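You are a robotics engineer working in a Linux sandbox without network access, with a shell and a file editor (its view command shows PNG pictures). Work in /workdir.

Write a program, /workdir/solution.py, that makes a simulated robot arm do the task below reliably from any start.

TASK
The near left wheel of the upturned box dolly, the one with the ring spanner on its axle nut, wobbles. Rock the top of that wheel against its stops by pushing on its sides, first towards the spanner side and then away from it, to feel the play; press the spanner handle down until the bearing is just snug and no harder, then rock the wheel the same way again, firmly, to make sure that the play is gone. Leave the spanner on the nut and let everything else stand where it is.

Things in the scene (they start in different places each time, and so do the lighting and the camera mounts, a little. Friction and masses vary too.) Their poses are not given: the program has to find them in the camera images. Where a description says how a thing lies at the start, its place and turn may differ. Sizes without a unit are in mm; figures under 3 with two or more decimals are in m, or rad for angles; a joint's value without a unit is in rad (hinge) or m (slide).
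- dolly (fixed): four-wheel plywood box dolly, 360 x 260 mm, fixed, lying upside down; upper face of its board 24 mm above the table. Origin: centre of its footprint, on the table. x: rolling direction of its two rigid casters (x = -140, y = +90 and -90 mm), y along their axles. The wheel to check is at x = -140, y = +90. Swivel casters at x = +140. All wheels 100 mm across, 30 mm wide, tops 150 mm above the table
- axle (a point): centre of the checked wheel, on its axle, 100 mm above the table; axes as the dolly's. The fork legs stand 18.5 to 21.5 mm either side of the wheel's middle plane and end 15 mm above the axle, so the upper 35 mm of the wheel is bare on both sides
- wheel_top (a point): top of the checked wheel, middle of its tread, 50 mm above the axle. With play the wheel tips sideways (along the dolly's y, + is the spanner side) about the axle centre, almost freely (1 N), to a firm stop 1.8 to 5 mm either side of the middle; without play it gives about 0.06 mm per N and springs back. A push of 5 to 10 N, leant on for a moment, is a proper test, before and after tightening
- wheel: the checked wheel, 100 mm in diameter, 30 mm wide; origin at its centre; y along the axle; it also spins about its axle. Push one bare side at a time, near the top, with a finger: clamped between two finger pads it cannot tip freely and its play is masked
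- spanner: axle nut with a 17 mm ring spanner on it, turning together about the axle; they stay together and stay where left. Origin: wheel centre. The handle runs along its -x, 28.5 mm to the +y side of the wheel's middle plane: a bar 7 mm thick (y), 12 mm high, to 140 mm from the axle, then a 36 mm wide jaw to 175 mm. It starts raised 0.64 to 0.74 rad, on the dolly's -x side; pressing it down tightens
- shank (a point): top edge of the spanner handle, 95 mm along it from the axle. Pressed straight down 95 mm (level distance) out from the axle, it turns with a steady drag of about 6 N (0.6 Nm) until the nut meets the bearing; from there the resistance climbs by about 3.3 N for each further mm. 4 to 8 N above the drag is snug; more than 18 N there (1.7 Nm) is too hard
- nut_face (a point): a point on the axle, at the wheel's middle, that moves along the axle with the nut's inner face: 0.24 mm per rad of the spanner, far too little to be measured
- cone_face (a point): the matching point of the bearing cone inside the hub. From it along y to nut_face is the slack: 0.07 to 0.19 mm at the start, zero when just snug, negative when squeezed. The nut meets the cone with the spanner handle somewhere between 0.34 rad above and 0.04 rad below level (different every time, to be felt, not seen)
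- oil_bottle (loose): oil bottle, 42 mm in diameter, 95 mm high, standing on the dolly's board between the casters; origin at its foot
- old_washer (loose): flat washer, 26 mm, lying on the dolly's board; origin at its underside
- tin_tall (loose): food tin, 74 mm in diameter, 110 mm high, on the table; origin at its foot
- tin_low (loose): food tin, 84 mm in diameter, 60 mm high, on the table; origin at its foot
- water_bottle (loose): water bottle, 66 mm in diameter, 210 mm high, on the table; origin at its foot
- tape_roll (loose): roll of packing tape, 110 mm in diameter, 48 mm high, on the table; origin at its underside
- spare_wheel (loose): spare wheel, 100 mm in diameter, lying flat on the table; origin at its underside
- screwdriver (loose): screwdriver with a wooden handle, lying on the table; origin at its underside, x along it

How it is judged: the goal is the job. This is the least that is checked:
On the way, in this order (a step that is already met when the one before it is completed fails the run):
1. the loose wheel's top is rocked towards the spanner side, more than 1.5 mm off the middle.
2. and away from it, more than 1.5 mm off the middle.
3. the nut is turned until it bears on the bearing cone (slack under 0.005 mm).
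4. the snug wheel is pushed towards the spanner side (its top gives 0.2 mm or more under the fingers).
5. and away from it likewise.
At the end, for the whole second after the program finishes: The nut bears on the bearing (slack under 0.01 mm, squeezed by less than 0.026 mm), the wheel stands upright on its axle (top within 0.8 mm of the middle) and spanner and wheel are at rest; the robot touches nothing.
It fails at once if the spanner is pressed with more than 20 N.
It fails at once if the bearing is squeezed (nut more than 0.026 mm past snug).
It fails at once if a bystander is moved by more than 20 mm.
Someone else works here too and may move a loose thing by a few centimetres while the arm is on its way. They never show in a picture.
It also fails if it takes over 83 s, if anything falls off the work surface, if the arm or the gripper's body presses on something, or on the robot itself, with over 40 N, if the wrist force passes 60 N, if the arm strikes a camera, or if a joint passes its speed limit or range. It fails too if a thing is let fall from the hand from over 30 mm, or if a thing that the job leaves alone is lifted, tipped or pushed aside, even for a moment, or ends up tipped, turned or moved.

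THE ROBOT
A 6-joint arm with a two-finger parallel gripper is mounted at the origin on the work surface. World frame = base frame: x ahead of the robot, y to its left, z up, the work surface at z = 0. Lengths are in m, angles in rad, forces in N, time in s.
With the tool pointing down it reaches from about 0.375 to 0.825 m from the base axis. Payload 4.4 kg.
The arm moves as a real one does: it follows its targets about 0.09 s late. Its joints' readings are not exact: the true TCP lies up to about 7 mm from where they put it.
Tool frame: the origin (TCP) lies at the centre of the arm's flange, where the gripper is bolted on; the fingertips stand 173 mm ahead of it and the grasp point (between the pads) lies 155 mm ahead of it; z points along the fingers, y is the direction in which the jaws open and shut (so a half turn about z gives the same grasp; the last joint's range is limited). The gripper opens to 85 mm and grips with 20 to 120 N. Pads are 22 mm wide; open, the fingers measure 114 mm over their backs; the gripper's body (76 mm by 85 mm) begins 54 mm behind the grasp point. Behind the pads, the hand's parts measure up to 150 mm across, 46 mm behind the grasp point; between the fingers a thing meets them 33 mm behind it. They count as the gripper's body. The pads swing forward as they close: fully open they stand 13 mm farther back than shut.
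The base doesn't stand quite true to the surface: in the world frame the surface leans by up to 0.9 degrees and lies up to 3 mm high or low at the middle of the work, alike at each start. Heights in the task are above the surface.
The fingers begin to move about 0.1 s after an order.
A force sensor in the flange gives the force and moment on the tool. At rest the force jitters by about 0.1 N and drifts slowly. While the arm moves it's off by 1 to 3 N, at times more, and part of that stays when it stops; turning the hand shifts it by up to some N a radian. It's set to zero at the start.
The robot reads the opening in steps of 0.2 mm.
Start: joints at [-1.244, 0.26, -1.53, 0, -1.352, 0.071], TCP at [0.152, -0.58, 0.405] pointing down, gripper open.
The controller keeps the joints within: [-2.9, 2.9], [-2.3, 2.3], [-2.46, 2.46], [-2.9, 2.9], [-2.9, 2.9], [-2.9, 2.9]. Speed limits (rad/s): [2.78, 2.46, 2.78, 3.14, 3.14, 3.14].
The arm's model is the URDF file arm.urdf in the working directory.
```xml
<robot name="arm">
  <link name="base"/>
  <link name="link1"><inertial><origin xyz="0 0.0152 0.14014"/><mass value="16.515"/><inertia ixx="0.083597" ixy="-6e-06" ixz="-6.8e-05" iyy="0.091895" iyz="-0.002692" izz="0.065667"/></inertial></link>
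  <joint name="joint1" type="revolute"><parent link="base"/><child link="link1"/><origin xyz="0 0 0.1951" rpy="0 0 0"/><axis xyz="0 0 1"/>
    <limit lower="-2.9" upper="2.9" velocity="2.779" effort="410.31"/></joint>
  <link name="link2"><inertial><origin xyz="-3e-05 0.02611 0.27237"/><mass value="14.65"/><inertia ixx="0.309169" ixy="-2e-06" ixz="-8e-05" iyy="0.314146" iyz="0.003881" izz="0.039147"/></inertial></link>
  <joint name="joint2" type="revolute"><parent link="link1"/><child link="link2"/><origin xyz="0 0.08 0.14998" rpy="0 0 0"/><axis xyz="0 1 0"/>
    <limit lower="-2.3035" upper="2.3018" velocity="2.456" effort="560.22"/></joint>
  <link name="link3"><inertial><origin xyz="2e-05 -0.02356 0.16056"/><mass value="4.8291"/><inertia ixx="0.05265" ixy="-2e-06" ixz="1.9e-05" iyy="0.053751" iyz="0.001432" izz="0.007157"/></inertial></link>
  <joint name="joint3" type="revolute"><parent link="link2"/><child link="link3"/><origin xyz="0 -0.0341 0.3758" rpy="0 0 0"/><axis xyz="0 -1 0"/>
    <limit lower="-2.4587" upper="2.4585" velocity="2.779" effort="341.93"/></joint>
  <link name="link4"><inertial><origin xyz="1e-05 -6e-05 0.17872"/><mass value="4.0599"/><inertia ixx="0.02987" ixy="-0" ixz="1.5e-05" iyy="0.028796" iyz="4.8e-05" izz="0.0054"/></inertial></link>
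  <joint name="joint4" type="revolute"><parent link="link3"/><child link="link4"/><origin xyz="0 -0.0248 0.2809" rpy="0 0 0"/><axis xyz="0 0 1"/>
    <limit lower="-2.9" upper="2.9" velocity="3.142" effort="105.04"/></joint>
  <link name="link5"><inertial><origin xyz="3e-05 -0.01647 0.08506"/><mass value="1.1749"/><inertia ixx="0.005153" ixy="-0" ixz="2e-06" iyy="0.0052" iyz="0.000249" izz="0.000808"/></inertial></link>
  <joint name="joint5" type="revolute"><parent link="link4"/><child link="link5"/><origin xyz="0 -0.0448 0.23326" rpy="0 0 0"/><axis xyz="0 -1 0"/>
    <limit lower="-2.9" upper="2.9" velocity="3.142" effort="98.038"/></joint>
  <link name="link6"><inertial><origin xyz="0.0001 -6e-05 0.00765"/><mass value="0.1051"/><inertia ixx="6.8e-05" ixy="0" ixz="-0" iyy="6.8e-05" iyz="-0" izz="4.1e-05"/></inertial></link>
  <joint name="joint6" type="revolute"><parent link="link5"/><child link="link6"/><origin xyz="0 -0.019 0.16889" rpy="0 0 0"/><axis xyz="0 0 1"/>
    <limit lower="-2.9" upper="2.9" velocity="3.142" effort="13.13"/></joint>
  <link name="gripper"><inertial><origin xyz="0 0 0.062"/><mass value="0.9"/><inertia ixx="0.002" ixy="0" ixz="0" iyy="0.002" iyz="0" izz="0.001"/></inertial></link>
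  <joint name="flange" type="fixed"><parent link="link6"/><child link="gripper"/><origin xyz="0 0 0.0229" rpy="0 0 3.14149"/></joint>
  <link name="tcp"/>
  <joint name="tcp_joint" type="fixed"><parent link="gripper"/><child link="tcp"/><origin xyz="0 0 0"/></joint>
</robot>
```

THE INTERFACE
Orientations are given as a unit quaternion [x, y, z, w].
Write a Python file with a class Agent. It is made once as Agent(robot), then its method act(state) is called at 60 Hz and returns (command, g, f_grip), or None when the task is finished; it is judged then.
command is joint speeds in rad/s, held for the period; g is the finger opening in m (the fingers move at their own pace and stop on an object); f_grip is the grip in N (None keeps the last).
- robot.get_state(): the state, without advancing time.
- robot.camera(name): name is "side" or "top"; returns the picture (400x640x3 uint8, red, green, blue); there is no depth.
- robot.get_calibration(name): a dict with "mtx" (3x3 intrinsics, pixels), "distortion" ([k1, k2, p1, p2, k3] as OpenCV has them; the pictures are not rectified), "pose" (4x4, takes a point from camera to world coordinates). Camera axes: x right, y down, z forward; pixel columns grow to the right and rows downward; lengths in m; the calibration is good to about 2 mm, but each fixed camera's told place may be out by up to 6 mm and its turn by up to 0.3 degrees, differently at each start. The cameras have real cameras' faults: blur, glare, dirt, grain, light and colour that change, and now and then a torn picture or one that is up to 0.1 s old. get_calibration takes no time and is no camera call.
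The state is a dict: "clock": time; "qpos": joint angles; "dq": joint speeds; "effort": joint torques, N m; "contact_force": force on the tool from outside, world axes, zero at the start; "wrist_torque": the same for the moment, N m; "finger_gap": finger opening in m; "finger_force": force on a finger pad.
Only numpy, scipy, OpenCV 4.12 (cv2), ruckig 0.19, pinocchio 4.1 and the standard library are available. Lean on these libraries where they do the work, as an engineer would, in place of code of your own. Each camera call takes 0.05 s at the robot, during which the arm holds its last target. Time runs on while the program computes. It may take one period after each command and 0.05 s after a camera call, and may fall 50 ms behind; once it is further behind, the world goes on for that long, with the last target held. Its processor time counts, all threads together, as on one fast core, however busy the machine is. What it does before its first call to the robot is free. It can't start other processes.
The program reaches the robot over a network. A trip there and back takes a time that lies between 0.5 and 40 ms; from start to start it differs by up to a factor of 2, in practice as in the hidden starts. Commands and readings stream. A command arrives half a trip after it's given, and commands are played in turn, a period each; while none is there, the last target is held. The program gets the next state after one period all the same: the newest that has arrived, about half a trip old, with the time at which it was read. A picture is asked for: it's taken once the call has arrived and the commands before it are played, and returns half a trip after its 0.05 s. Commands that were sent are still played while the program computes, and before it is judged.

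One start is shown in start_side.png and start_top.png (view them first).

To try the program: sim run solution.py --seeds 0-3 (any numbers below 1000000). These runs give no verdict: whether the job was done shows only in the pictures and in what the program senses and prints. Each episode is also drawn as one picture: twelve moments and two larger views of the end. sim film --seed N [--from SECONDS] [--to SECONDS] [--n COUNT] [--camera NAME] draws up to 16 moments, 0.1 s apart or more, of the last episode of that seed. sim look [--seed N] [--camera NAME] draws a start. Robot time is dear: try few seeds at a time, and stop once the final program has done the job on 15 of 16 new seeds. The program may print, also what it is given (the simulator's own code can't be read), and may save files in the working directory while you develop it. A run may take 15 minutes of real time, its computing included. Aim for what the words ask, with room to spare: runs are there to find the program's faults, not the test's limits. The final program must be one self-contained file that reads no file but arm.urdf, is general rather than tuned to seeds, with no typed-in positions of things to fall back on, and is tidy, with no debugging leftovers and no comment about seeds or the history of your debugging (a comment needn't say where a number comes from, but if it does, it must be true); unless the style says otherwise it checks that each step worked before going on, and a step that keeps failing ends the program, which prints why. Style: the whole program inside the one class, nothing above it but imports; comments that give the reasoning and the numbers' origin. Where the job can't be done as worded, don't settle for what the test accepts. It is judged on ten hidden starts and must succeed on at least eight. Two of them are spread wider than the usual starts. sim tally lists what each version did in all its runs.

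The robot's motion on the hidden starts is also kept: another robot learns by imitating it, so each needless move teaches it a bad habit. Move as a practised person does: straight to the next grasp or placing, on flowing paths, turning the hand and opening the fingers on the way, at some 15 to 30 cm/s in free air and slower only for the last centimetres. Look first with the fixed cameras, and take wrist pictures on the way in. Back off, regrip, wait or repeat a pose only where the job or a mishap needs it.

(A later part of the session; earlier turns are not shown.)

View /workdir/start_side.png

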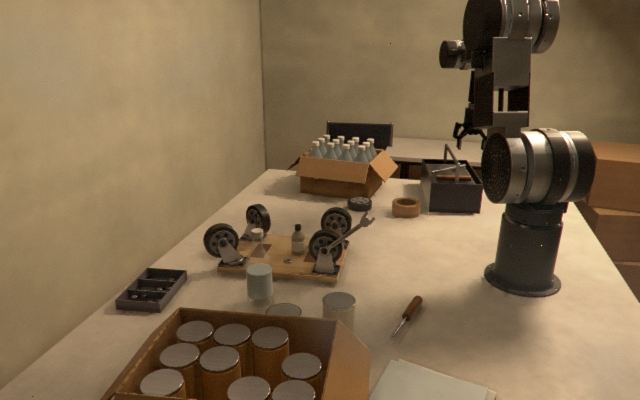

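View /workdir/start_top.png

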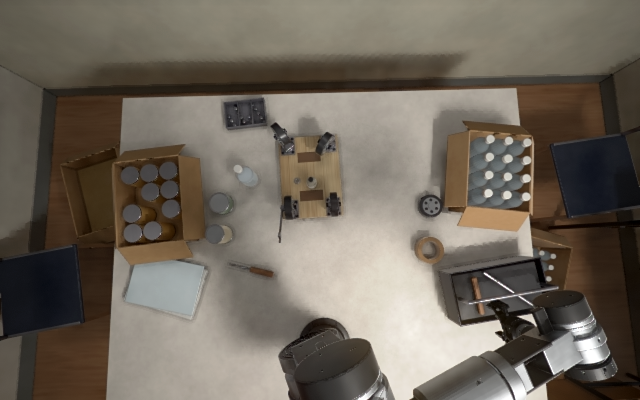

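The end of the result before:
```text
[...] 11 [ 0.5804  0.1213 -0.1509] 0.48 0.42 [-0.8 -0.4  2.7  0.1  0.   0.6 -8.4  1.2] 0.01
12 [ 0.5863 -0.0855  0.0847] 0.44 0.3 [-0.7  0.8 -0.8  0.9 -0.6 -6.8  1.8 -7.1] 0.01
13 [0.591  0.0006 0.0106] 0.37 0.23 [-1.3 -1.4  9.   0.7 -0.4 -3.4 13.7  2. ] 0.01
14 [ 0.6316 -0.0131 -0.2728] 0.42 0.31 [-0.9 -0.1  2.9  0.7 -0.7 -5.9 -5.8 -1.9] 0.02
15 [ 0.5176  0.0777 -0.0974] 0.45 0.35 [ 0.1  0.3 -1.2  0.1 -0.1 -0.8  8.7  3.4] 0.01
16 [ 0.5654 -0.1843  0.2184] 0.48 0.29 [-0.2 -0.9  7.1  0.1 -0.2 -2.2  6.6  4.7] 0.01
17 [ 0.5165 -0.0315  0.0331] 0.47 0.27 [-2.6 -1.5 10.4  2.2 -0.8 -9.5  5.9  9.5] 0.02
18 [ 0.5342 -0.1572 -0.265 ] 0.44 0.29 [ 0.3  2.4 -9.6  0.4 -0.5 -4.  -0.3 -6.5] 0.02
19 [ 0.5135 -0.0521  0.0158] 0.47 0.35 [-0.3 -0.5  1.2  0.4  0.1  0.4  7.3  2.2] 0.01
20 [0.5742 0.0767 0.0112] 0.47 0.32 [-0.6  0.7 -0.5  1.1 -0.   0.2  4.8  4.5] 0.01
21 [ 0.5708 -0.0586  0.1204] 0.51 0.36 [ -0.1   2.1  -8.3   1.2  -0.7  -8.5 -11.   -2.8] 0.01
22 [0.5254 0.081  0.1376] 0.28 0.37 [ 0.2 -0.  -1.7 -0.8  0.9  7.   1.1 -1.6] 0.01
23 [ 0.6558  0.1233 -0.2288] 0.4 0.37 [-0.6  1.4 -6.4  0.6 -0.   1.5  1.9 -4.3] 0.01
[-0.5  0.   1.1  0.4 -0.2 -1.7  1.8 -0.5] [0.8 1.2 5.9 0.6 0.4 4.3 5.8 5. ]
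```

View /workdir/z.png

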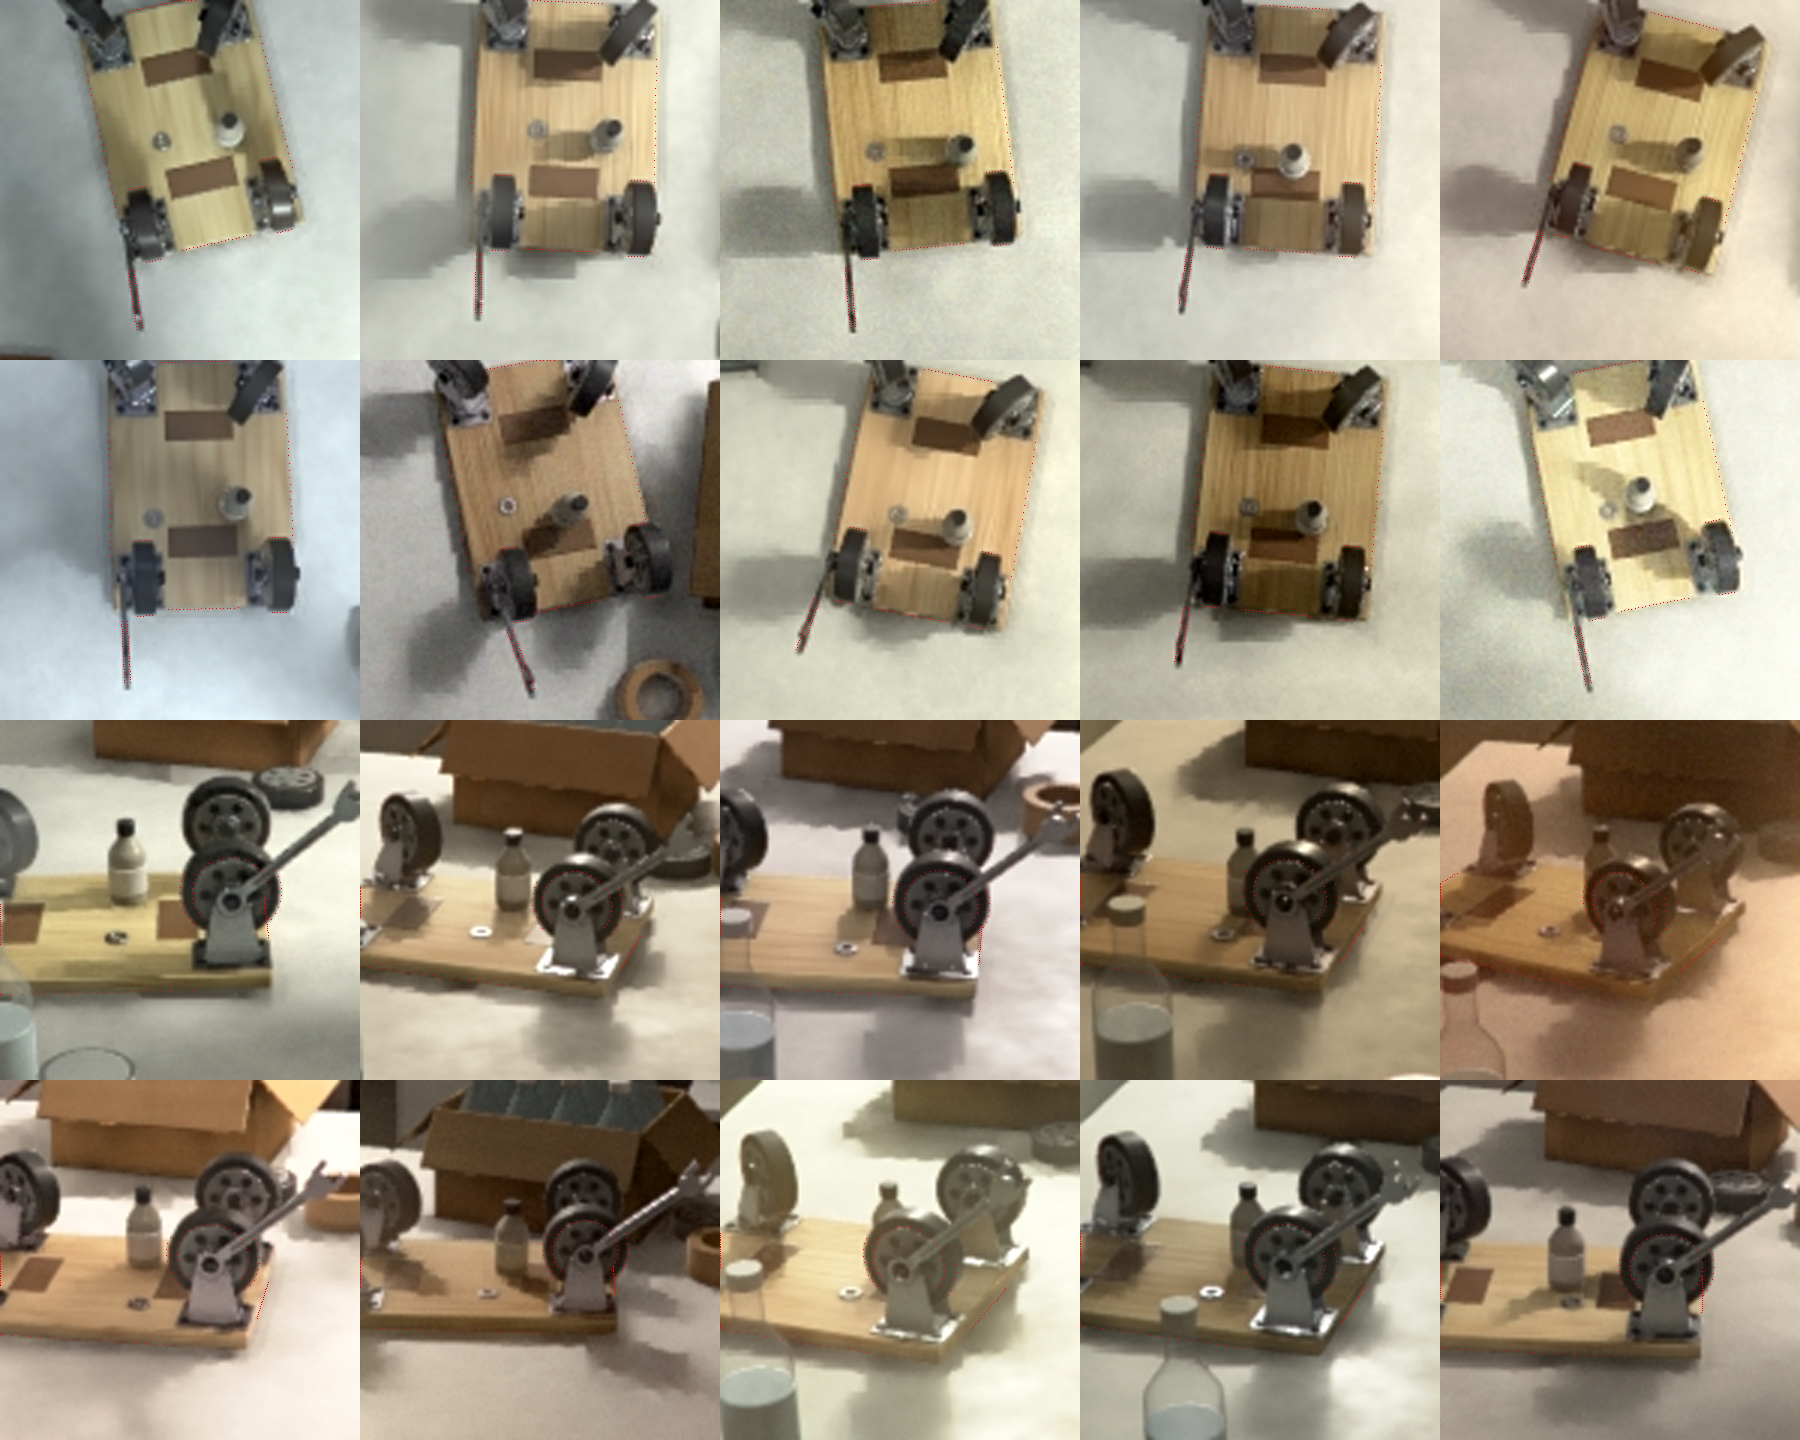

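```bash
cd /workdir; mkdir -p logs; cat > exp_body.py <<'E'
import pinocchio as pin, ruckig, pickle, time
from scipy.interpolate import BPoly
class Agent(V2):
    DT=1/60
    def __init__(self, robot):
        self.model=pin.buildModelFromUrdf('arm.urdf'); self.data=self.model.createData(); self.tcp=self.model.getFrameId('tcp')
        self.robot=robot; self.log=[]; self.tag=''
        self.job=self.run()
    def fk(self,q):
        pin.framesForwardKinematics(self.model,self.data,q); M=self.data.oMf[self.tcp]
        return M.translation+.173*M.rotation[:,2], M.rotation.copy()
    def act(self,state):
        self.state=state
        try: next(self.job)
        except StopIteration:
            pickle.dump(self.log,open('logs/e_%d.pkl'%(time.time()*1000),'wb')); return None
        q=self.q.copy(); goal=pin.SE3(self.rot,self.origin+self.axes@self.pos-.173*self.rot[:,2])
        for _ in range(2):
            J=pin.computeFrameJacobian(self.model,self.data,q,self.tcp); pin.framesForwardKinematics(self.model,self.data,q)
            q+=np.linalg.solve(J,pin.log6(self.data.oMf[self.tcp].actInv(goal)).vector)
        v=(q-self.q)/self.DT; self.q=q
        self.log.append(dict(state,tag=self.tag,cmd=self.pos.copy(),p=self.here(),F=self.force(),M=self.axes.T@state['wrist_torque'],q=q))
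        return v,self.gap,40.
    def here(self): return self.axes.T@(self.fk(self.state['qpos'])[0]-self.origin)
    def force(self): return self.axes.T@self.state['contact_force']
    def glide(self,pts,v,rot=None):
        c=BPoly(np.array([self.pos]+list(pts))[:,None],[0,1]); u=np.linspace(0,1,300); s=np.r_[0,np.cumsum(np.linalg.norm(np.diff(c(u),axis=0),axis=1))]
        i=ruckig.InputParameter(1); i.target_position=[s[-1]]; i.max_velocity=[v]; i.max_acceleration=[.6]; i.max_jerk=[4]
        tr=ruckig.Trajectory(1); ruckig.Ruckig(1).calculate(i,tr); R0=self.rot; w=pin.log3(R0.T@rot) if rot is not None else np.zeros(3)
        for t in np.arange(self.DT,tr.duration+self.DT,self.DT):
            d=tr.at_time(min(t,tr.duration))[0][0]; self.pos=c(np.interp(d,s,u)); k=min(1,d/s[-1]/.85); self.rot=R0@pin.exp3(w*k*k*(3-2*k)); yield
    def wait(self,t):
        F=[]
        for _ in range(int(t*60)): F.append(self.force()); yield
        return np.mean(F[len(F)//2:],0)
    def probe(self,d,v,f,far):
        d=np.array(d,float); self.tag='w'; z=yield from self.wait(.4); self.tag='probe'
        for _ in range(int(far/v*60)):
            if -(self.force()-z)@d>f: break
            self.pos=self.pos+d*v/60; yield
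        self.tag='hold'; F=yield from self.wait(.7)
        print(d,(self.here()*1e3).round(2),(F-z).round(2),self.state['finger_gap'],self.state['finger_force'])
    def run(self):
        r=self.robot
        top,side=(self.view([r.camera(c) for _ in range(3)],r.get_calibration(c)) for c in('top','side'))
        q=self.fit_top(top,self.search(top)[0,1:])[0]; qs=self.fit_side(side,q)[0]; q[0]=(q[0]+qs[0])/2
        self.axes=self.turn(q[2]); self.origin=self.axes@self.AXLE+[q[0],q[1],0]; print(self.origin,q[2],qs[3])
        self.q=self.state['qpos'].copy(); self.pos=self.here(); self.rot=self.fk(self.q)[1]; print(self.rot.round(2))
        R=max((self.axes@np.diag([s,-s,-1.]) for s in(1,-1)),key=lambda R:np.trace(R.T@self.rot))
        self.gap=0.; self.tag='transit'
        yield from self.glide([self.pos*[.8,.8,1]+[0,0,.08],[0,0,.22],[0,0,.064]],.3,R)
        yield from self.probe([0,0,-1],.005,4,.03)
        z=self.here()[2]-.05
        self.tag='g'; yield from self.glide([[0,0,z+.06]],.1); self.gap=.066; yield from self.wait(.8)
        yield from self.glide([[0,0,z+.038-.0065]],.05)
        yield from self.probe([0,1,0],.008,4,.04); a=self.here()[1]
        self.tag='g'; yield from self.glide([self.pos-[0,.030,0]],.05)
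        yield from self.probe([0,-1,0],.004,6,.04); y=(a+self.here()[1])/2
        self.tag='g'; yield from self.glide([[0,y,self.pos[2]],[0,y,.1],[-.04,y+.0285,.12]],.15); self.gap=0.
        yield from self.glide([[-.07,y+.0285,.12]],.1); yield from self.wait(.5)
        yield from self.probe([0,0,-1],.01,3,.08)
        self.tag='arc'; p=self.here(); c=np.array([.011,y+.0285,z]); e=self.pos-c; rad=np.hypot(e[0],e[2]); a=np.arctan2(e[2],-e[0]); print(rad,a)
        H=[]
        while a>-.1:
            a-=(.02 if a>.47 else .005)/rad/60; self.pos=c+rad*np.array([-np.cos(a),0,np.sin(a)]); yield
            f=self.force()@[np.sin(a),0,np.cos(a)]; H.append(f)
            if a<.45 and f>np.median(H[-90:])+3.5: break
        self.tag='hold'; F=yield from self.wait(1); print(a,F,np.median(H))
        self.tag='g'; yield from self.glide([self.pos+[0,0,.008]],.02); print((yield from self.wait(.5)))
        yield from self.glide([self.pos+[0,0,.06],[-.03,y,.08]],.15); self.gap=.066; yield from self.wait(.6)
        yield from self.glide([[0,y,.08],[0,y,z+.038-.0065]],.1)
        yield from self.glide([self.pos+[0,.014,0]],.05)
        yield from self.probe([0,1,0],.003,6,.02)
        self.tag='g'; yield from self.glide([self.pos-[0,.032,0]],.05)
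        yield from self.probe([0,-1,0],.003,6,.02)
        self.tag='g'; yield from self.glide([[0,y,self.pos[2]],[0,y,.1]],.1)
E
(sed '/^if __name__/,$d' vis.py; sed '/^if __name__/,$d;1d' vis2.py; cat exp_body.py) > exp.py; time sim run exp.py --seeds 0; python3 -c "import matplotlib"; ls pics
```

```text
seed 0: ran (50.68 s, 0.21 s of it while the program computed)
  peaks (forces smoothed over 0.04 s; joint_speed as a share of its limit): {'wrist_N': 13.38, 'joint_speed': 0.22}
  printed:
    [ 0.56421879 -0.0919975   0.1       ] -0.04822475451827889 -0.005218652307987213
    [[ 0.25 -0.97 -0.  ]
     [-0.97 -0.25  0.  ]
     [-0.    0.   -1.  ]]
    [ 0.  0. -1.] [ 5.800e-01 -1.000e-02  5.371e+01] [-0.58  0.64  9.39] -0.0 4.730422220891342
    [0. 1. 0.] [ 0.5  15.31 35.46] [-0.99 -6.1   1.29] 0.066015 2.8737027749593835
    [ 0. -1.  0.] [  0.54 -28.22  35.88] [-3.4  9.3  8.1] 0.066015 4.822295969934203
    [ 0.  0. -1.] [-69.55  22.06  73.95] [-0.99  0.11  7.31] -0.0 2.503495216369629
    0.1068098823648065 0.7100077958086586
    0.05619813150419876 [-14.36640733  -5.10702661   9.91603256] 2.940982077010186
    [-8.12917737 -4.63023191 -0.27442088]
    [0. 1. 0.] [ 0.82 12.72 36.02] [ 1.02 -7.34  7.72] 0.066015 3.845786154270172
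    [ 0. -1.  0.] [  0.61 -25.67  36.73] [-0.3   7.29  4.07] 0.066015 3.6681418865919113
seed 0 drawn, picture: /workdir/pics/film_25_0.png
1 run
film_25_0.png
look_1.png
look_2.png

real	1m38.627s
user	0m0.063s
sys	0m0.005s
Traceback (most recent call last):
  File "<string>", line 1, in <module>
    import matplotlib
ModuleNotFoundError: No module named 'matplotlib'
```

```bash
cd /workdir; cat > plot.py <<'E'
import pickle,sys,glob,numpy as np,cv2
def plot(t,panels,fn='z.png',W=1800,H=260):
    out=[]
    for name,Y in panels:
        Y=np.array(Y,float).reshape(len(t),-1); im=np.full((H,W,3),255,np.uint8); lo,hi=Y.min(),Y.max()+1e-6
        X=lambda a:60+(a-t[0])/(t[-1]-t[0])*(W-70); Z=lambda a:H-15-(a-lo)/(hi-lo)*(H-30)
        def ticks(a,b,n):
            s=(b-a)/n; e=10**np.floor(np.log10(s)); s=e*min(k for k in(1,2,5,10) if k*e>=s); return np.arange(np.ceil(a/s)*s,b,s)
        for v in ticks(lo,hi,10): cv2.line(im,(60,int(Z(v))),(W,int(Z(v))),(225,)*3); cv2.putText(im,'%.4g'%round(v,6),(2,int(Z(v))+4),0,.4,(0,0,0))
        for v in ticks(t[0],t[-1],30): cv2.line(im,(int(X(v)),0),(int(X(v)),H),(225,)*3); cv2.putText(im,'%.4g'%v,(int(X(v)),H-2),0,.4,(0,0,0))
        for y,c in zip(Y.T,[(0,0,220),(0,160,0),(220,0,0),(0,0,0),(200,0,200),(0,180,180)]): cv2.polylines(im,[np.c_[X(t),Z(y)].astype(np.int32)],False,c,1,cv2.LINE_AA)
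        cv2.putText(im,name,(70,15),0,.55,(0,0,0)); out.append(im)
    cv2.imwrite(fn,cv2.vconcat(out))
def load(f):
    L=pickle.load(open(f,'rb')); return {k:np.array([l[k] for l in L]) for k in L[0]}
if __name__=='__main__':
    d=load(sorted(glob.glob('logs/*'))[int(sys.argv[1])]); k=(d['clock']>float(sys.argv[2]))&(d['clock']<float(sys.argv[3])); d={a:b[k] for a,b in d.items()}
    plot(d['clock'],[('p',d['p'].clip(-.13,.13)*1e3),('cmd-p',(d['cmd']-d['p']).clip(-.003,.003)*1e3),('F',d['F']),('M',d['M']),('ff',d['finger_force']),('gap',d['finger_gap']*1e3)],sys.argv[4] if len(sys.argv)>4 else 'z.png')
E
python3 plot.py -1 0 60
```

View /workdir/z.png

View /workdir/pics/film_25_0.png

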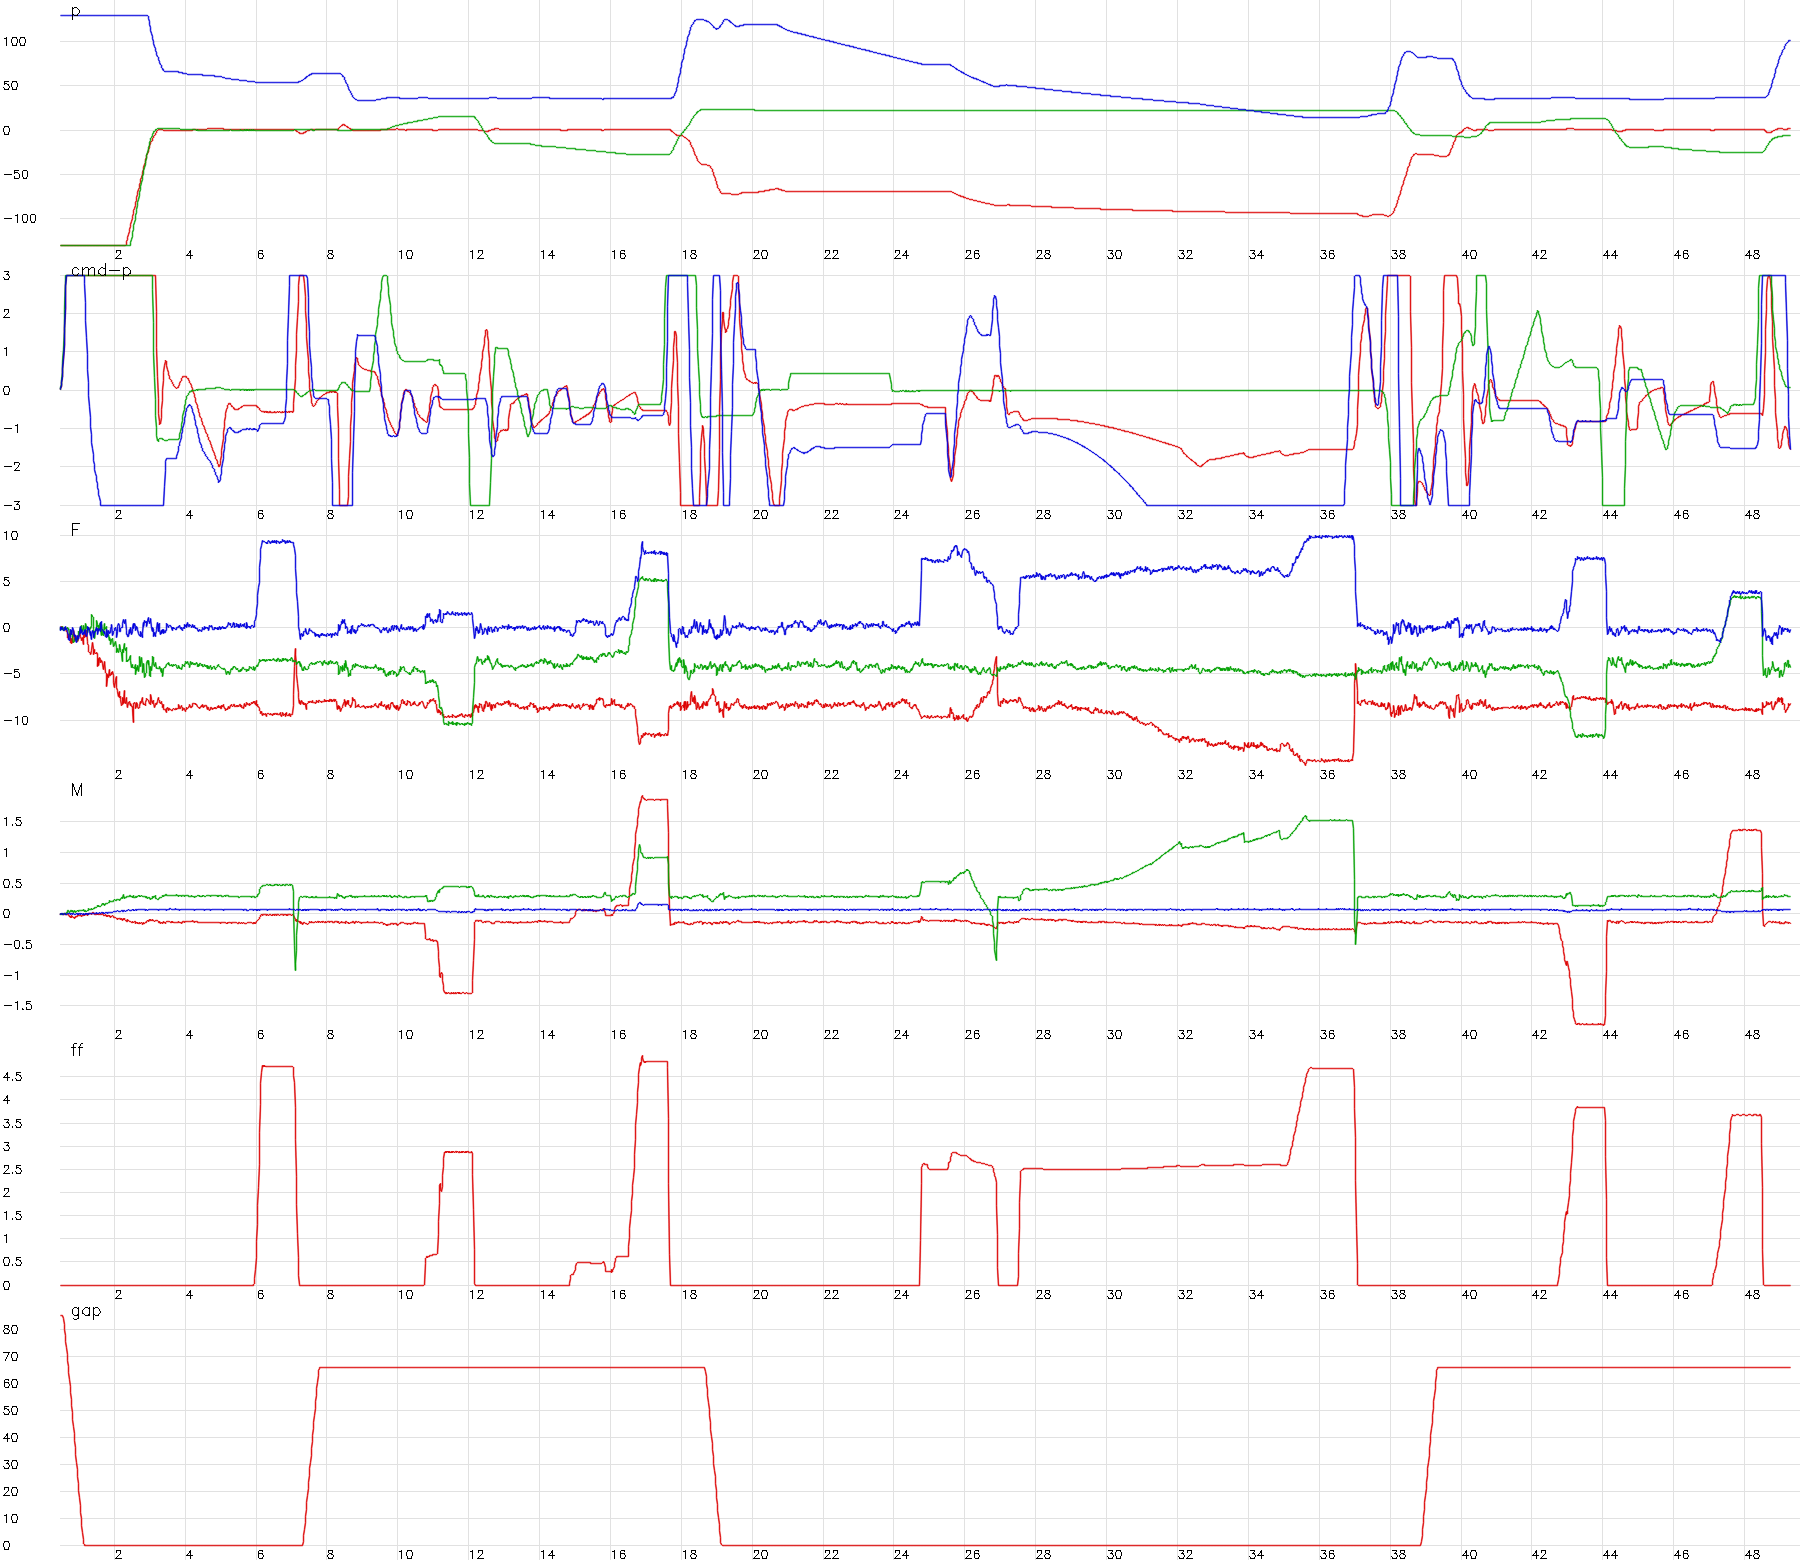

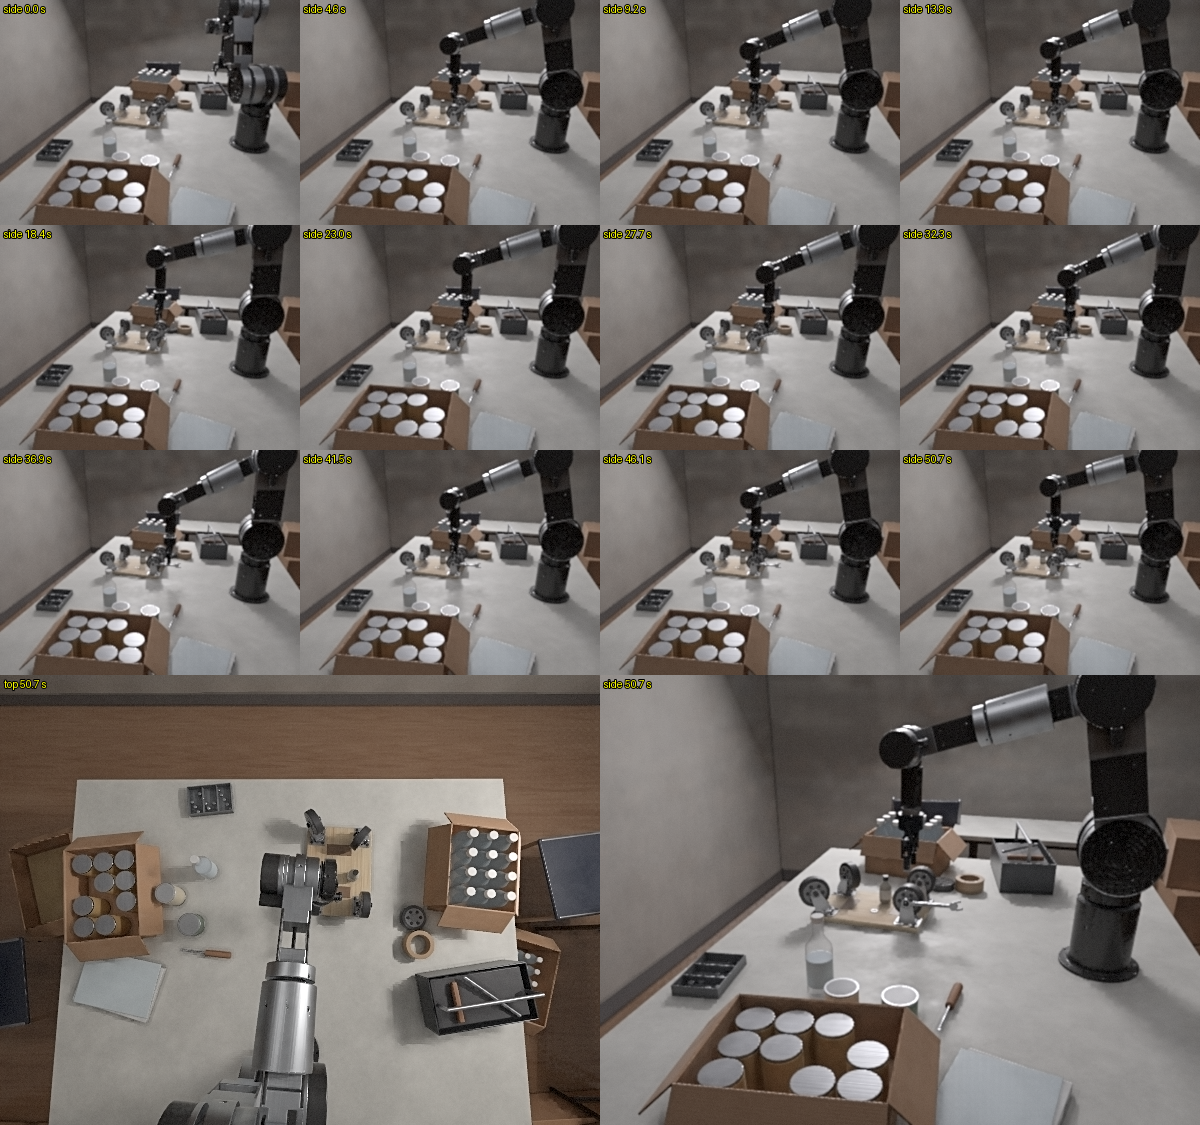

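```bash
cd /workdir; cat > p2.py <<'E'
from plot import *
d=load(sorted(glob.glob('logs/*'))[int(sys.argv[1])]); 
q=d['q']; e=np.vstack([q[:1]]*5+[q[:-5]])-d['qpos']; v=np.gradient(q,axis=0)*60
k=(d['clock']>float(sys.argv[2]))&(d['clock']<float(sys.argv[3])); d={a:b[k] for a,b in d.items()}
plot(d['clock'],[('q_cmd(t-5)-q mrad',e[k]*1e3),('v cmd',v[k].clip(-.05,.05)),('dq',d['dq'].clip(-.05,.05)),('effort',d['effort']-np.median(d['effort'],0)),('cmd-p',(d['cmd']-d['p']).clip(-.008,.008)*1e3),('ff',d['finger_force'])],sys.argv[4])
E
python3 p2.py -1 3 18 z.png; python3 p2.py -1 20 50 z2.png
```

View /workdir/z.png

View /workdir/z2.png

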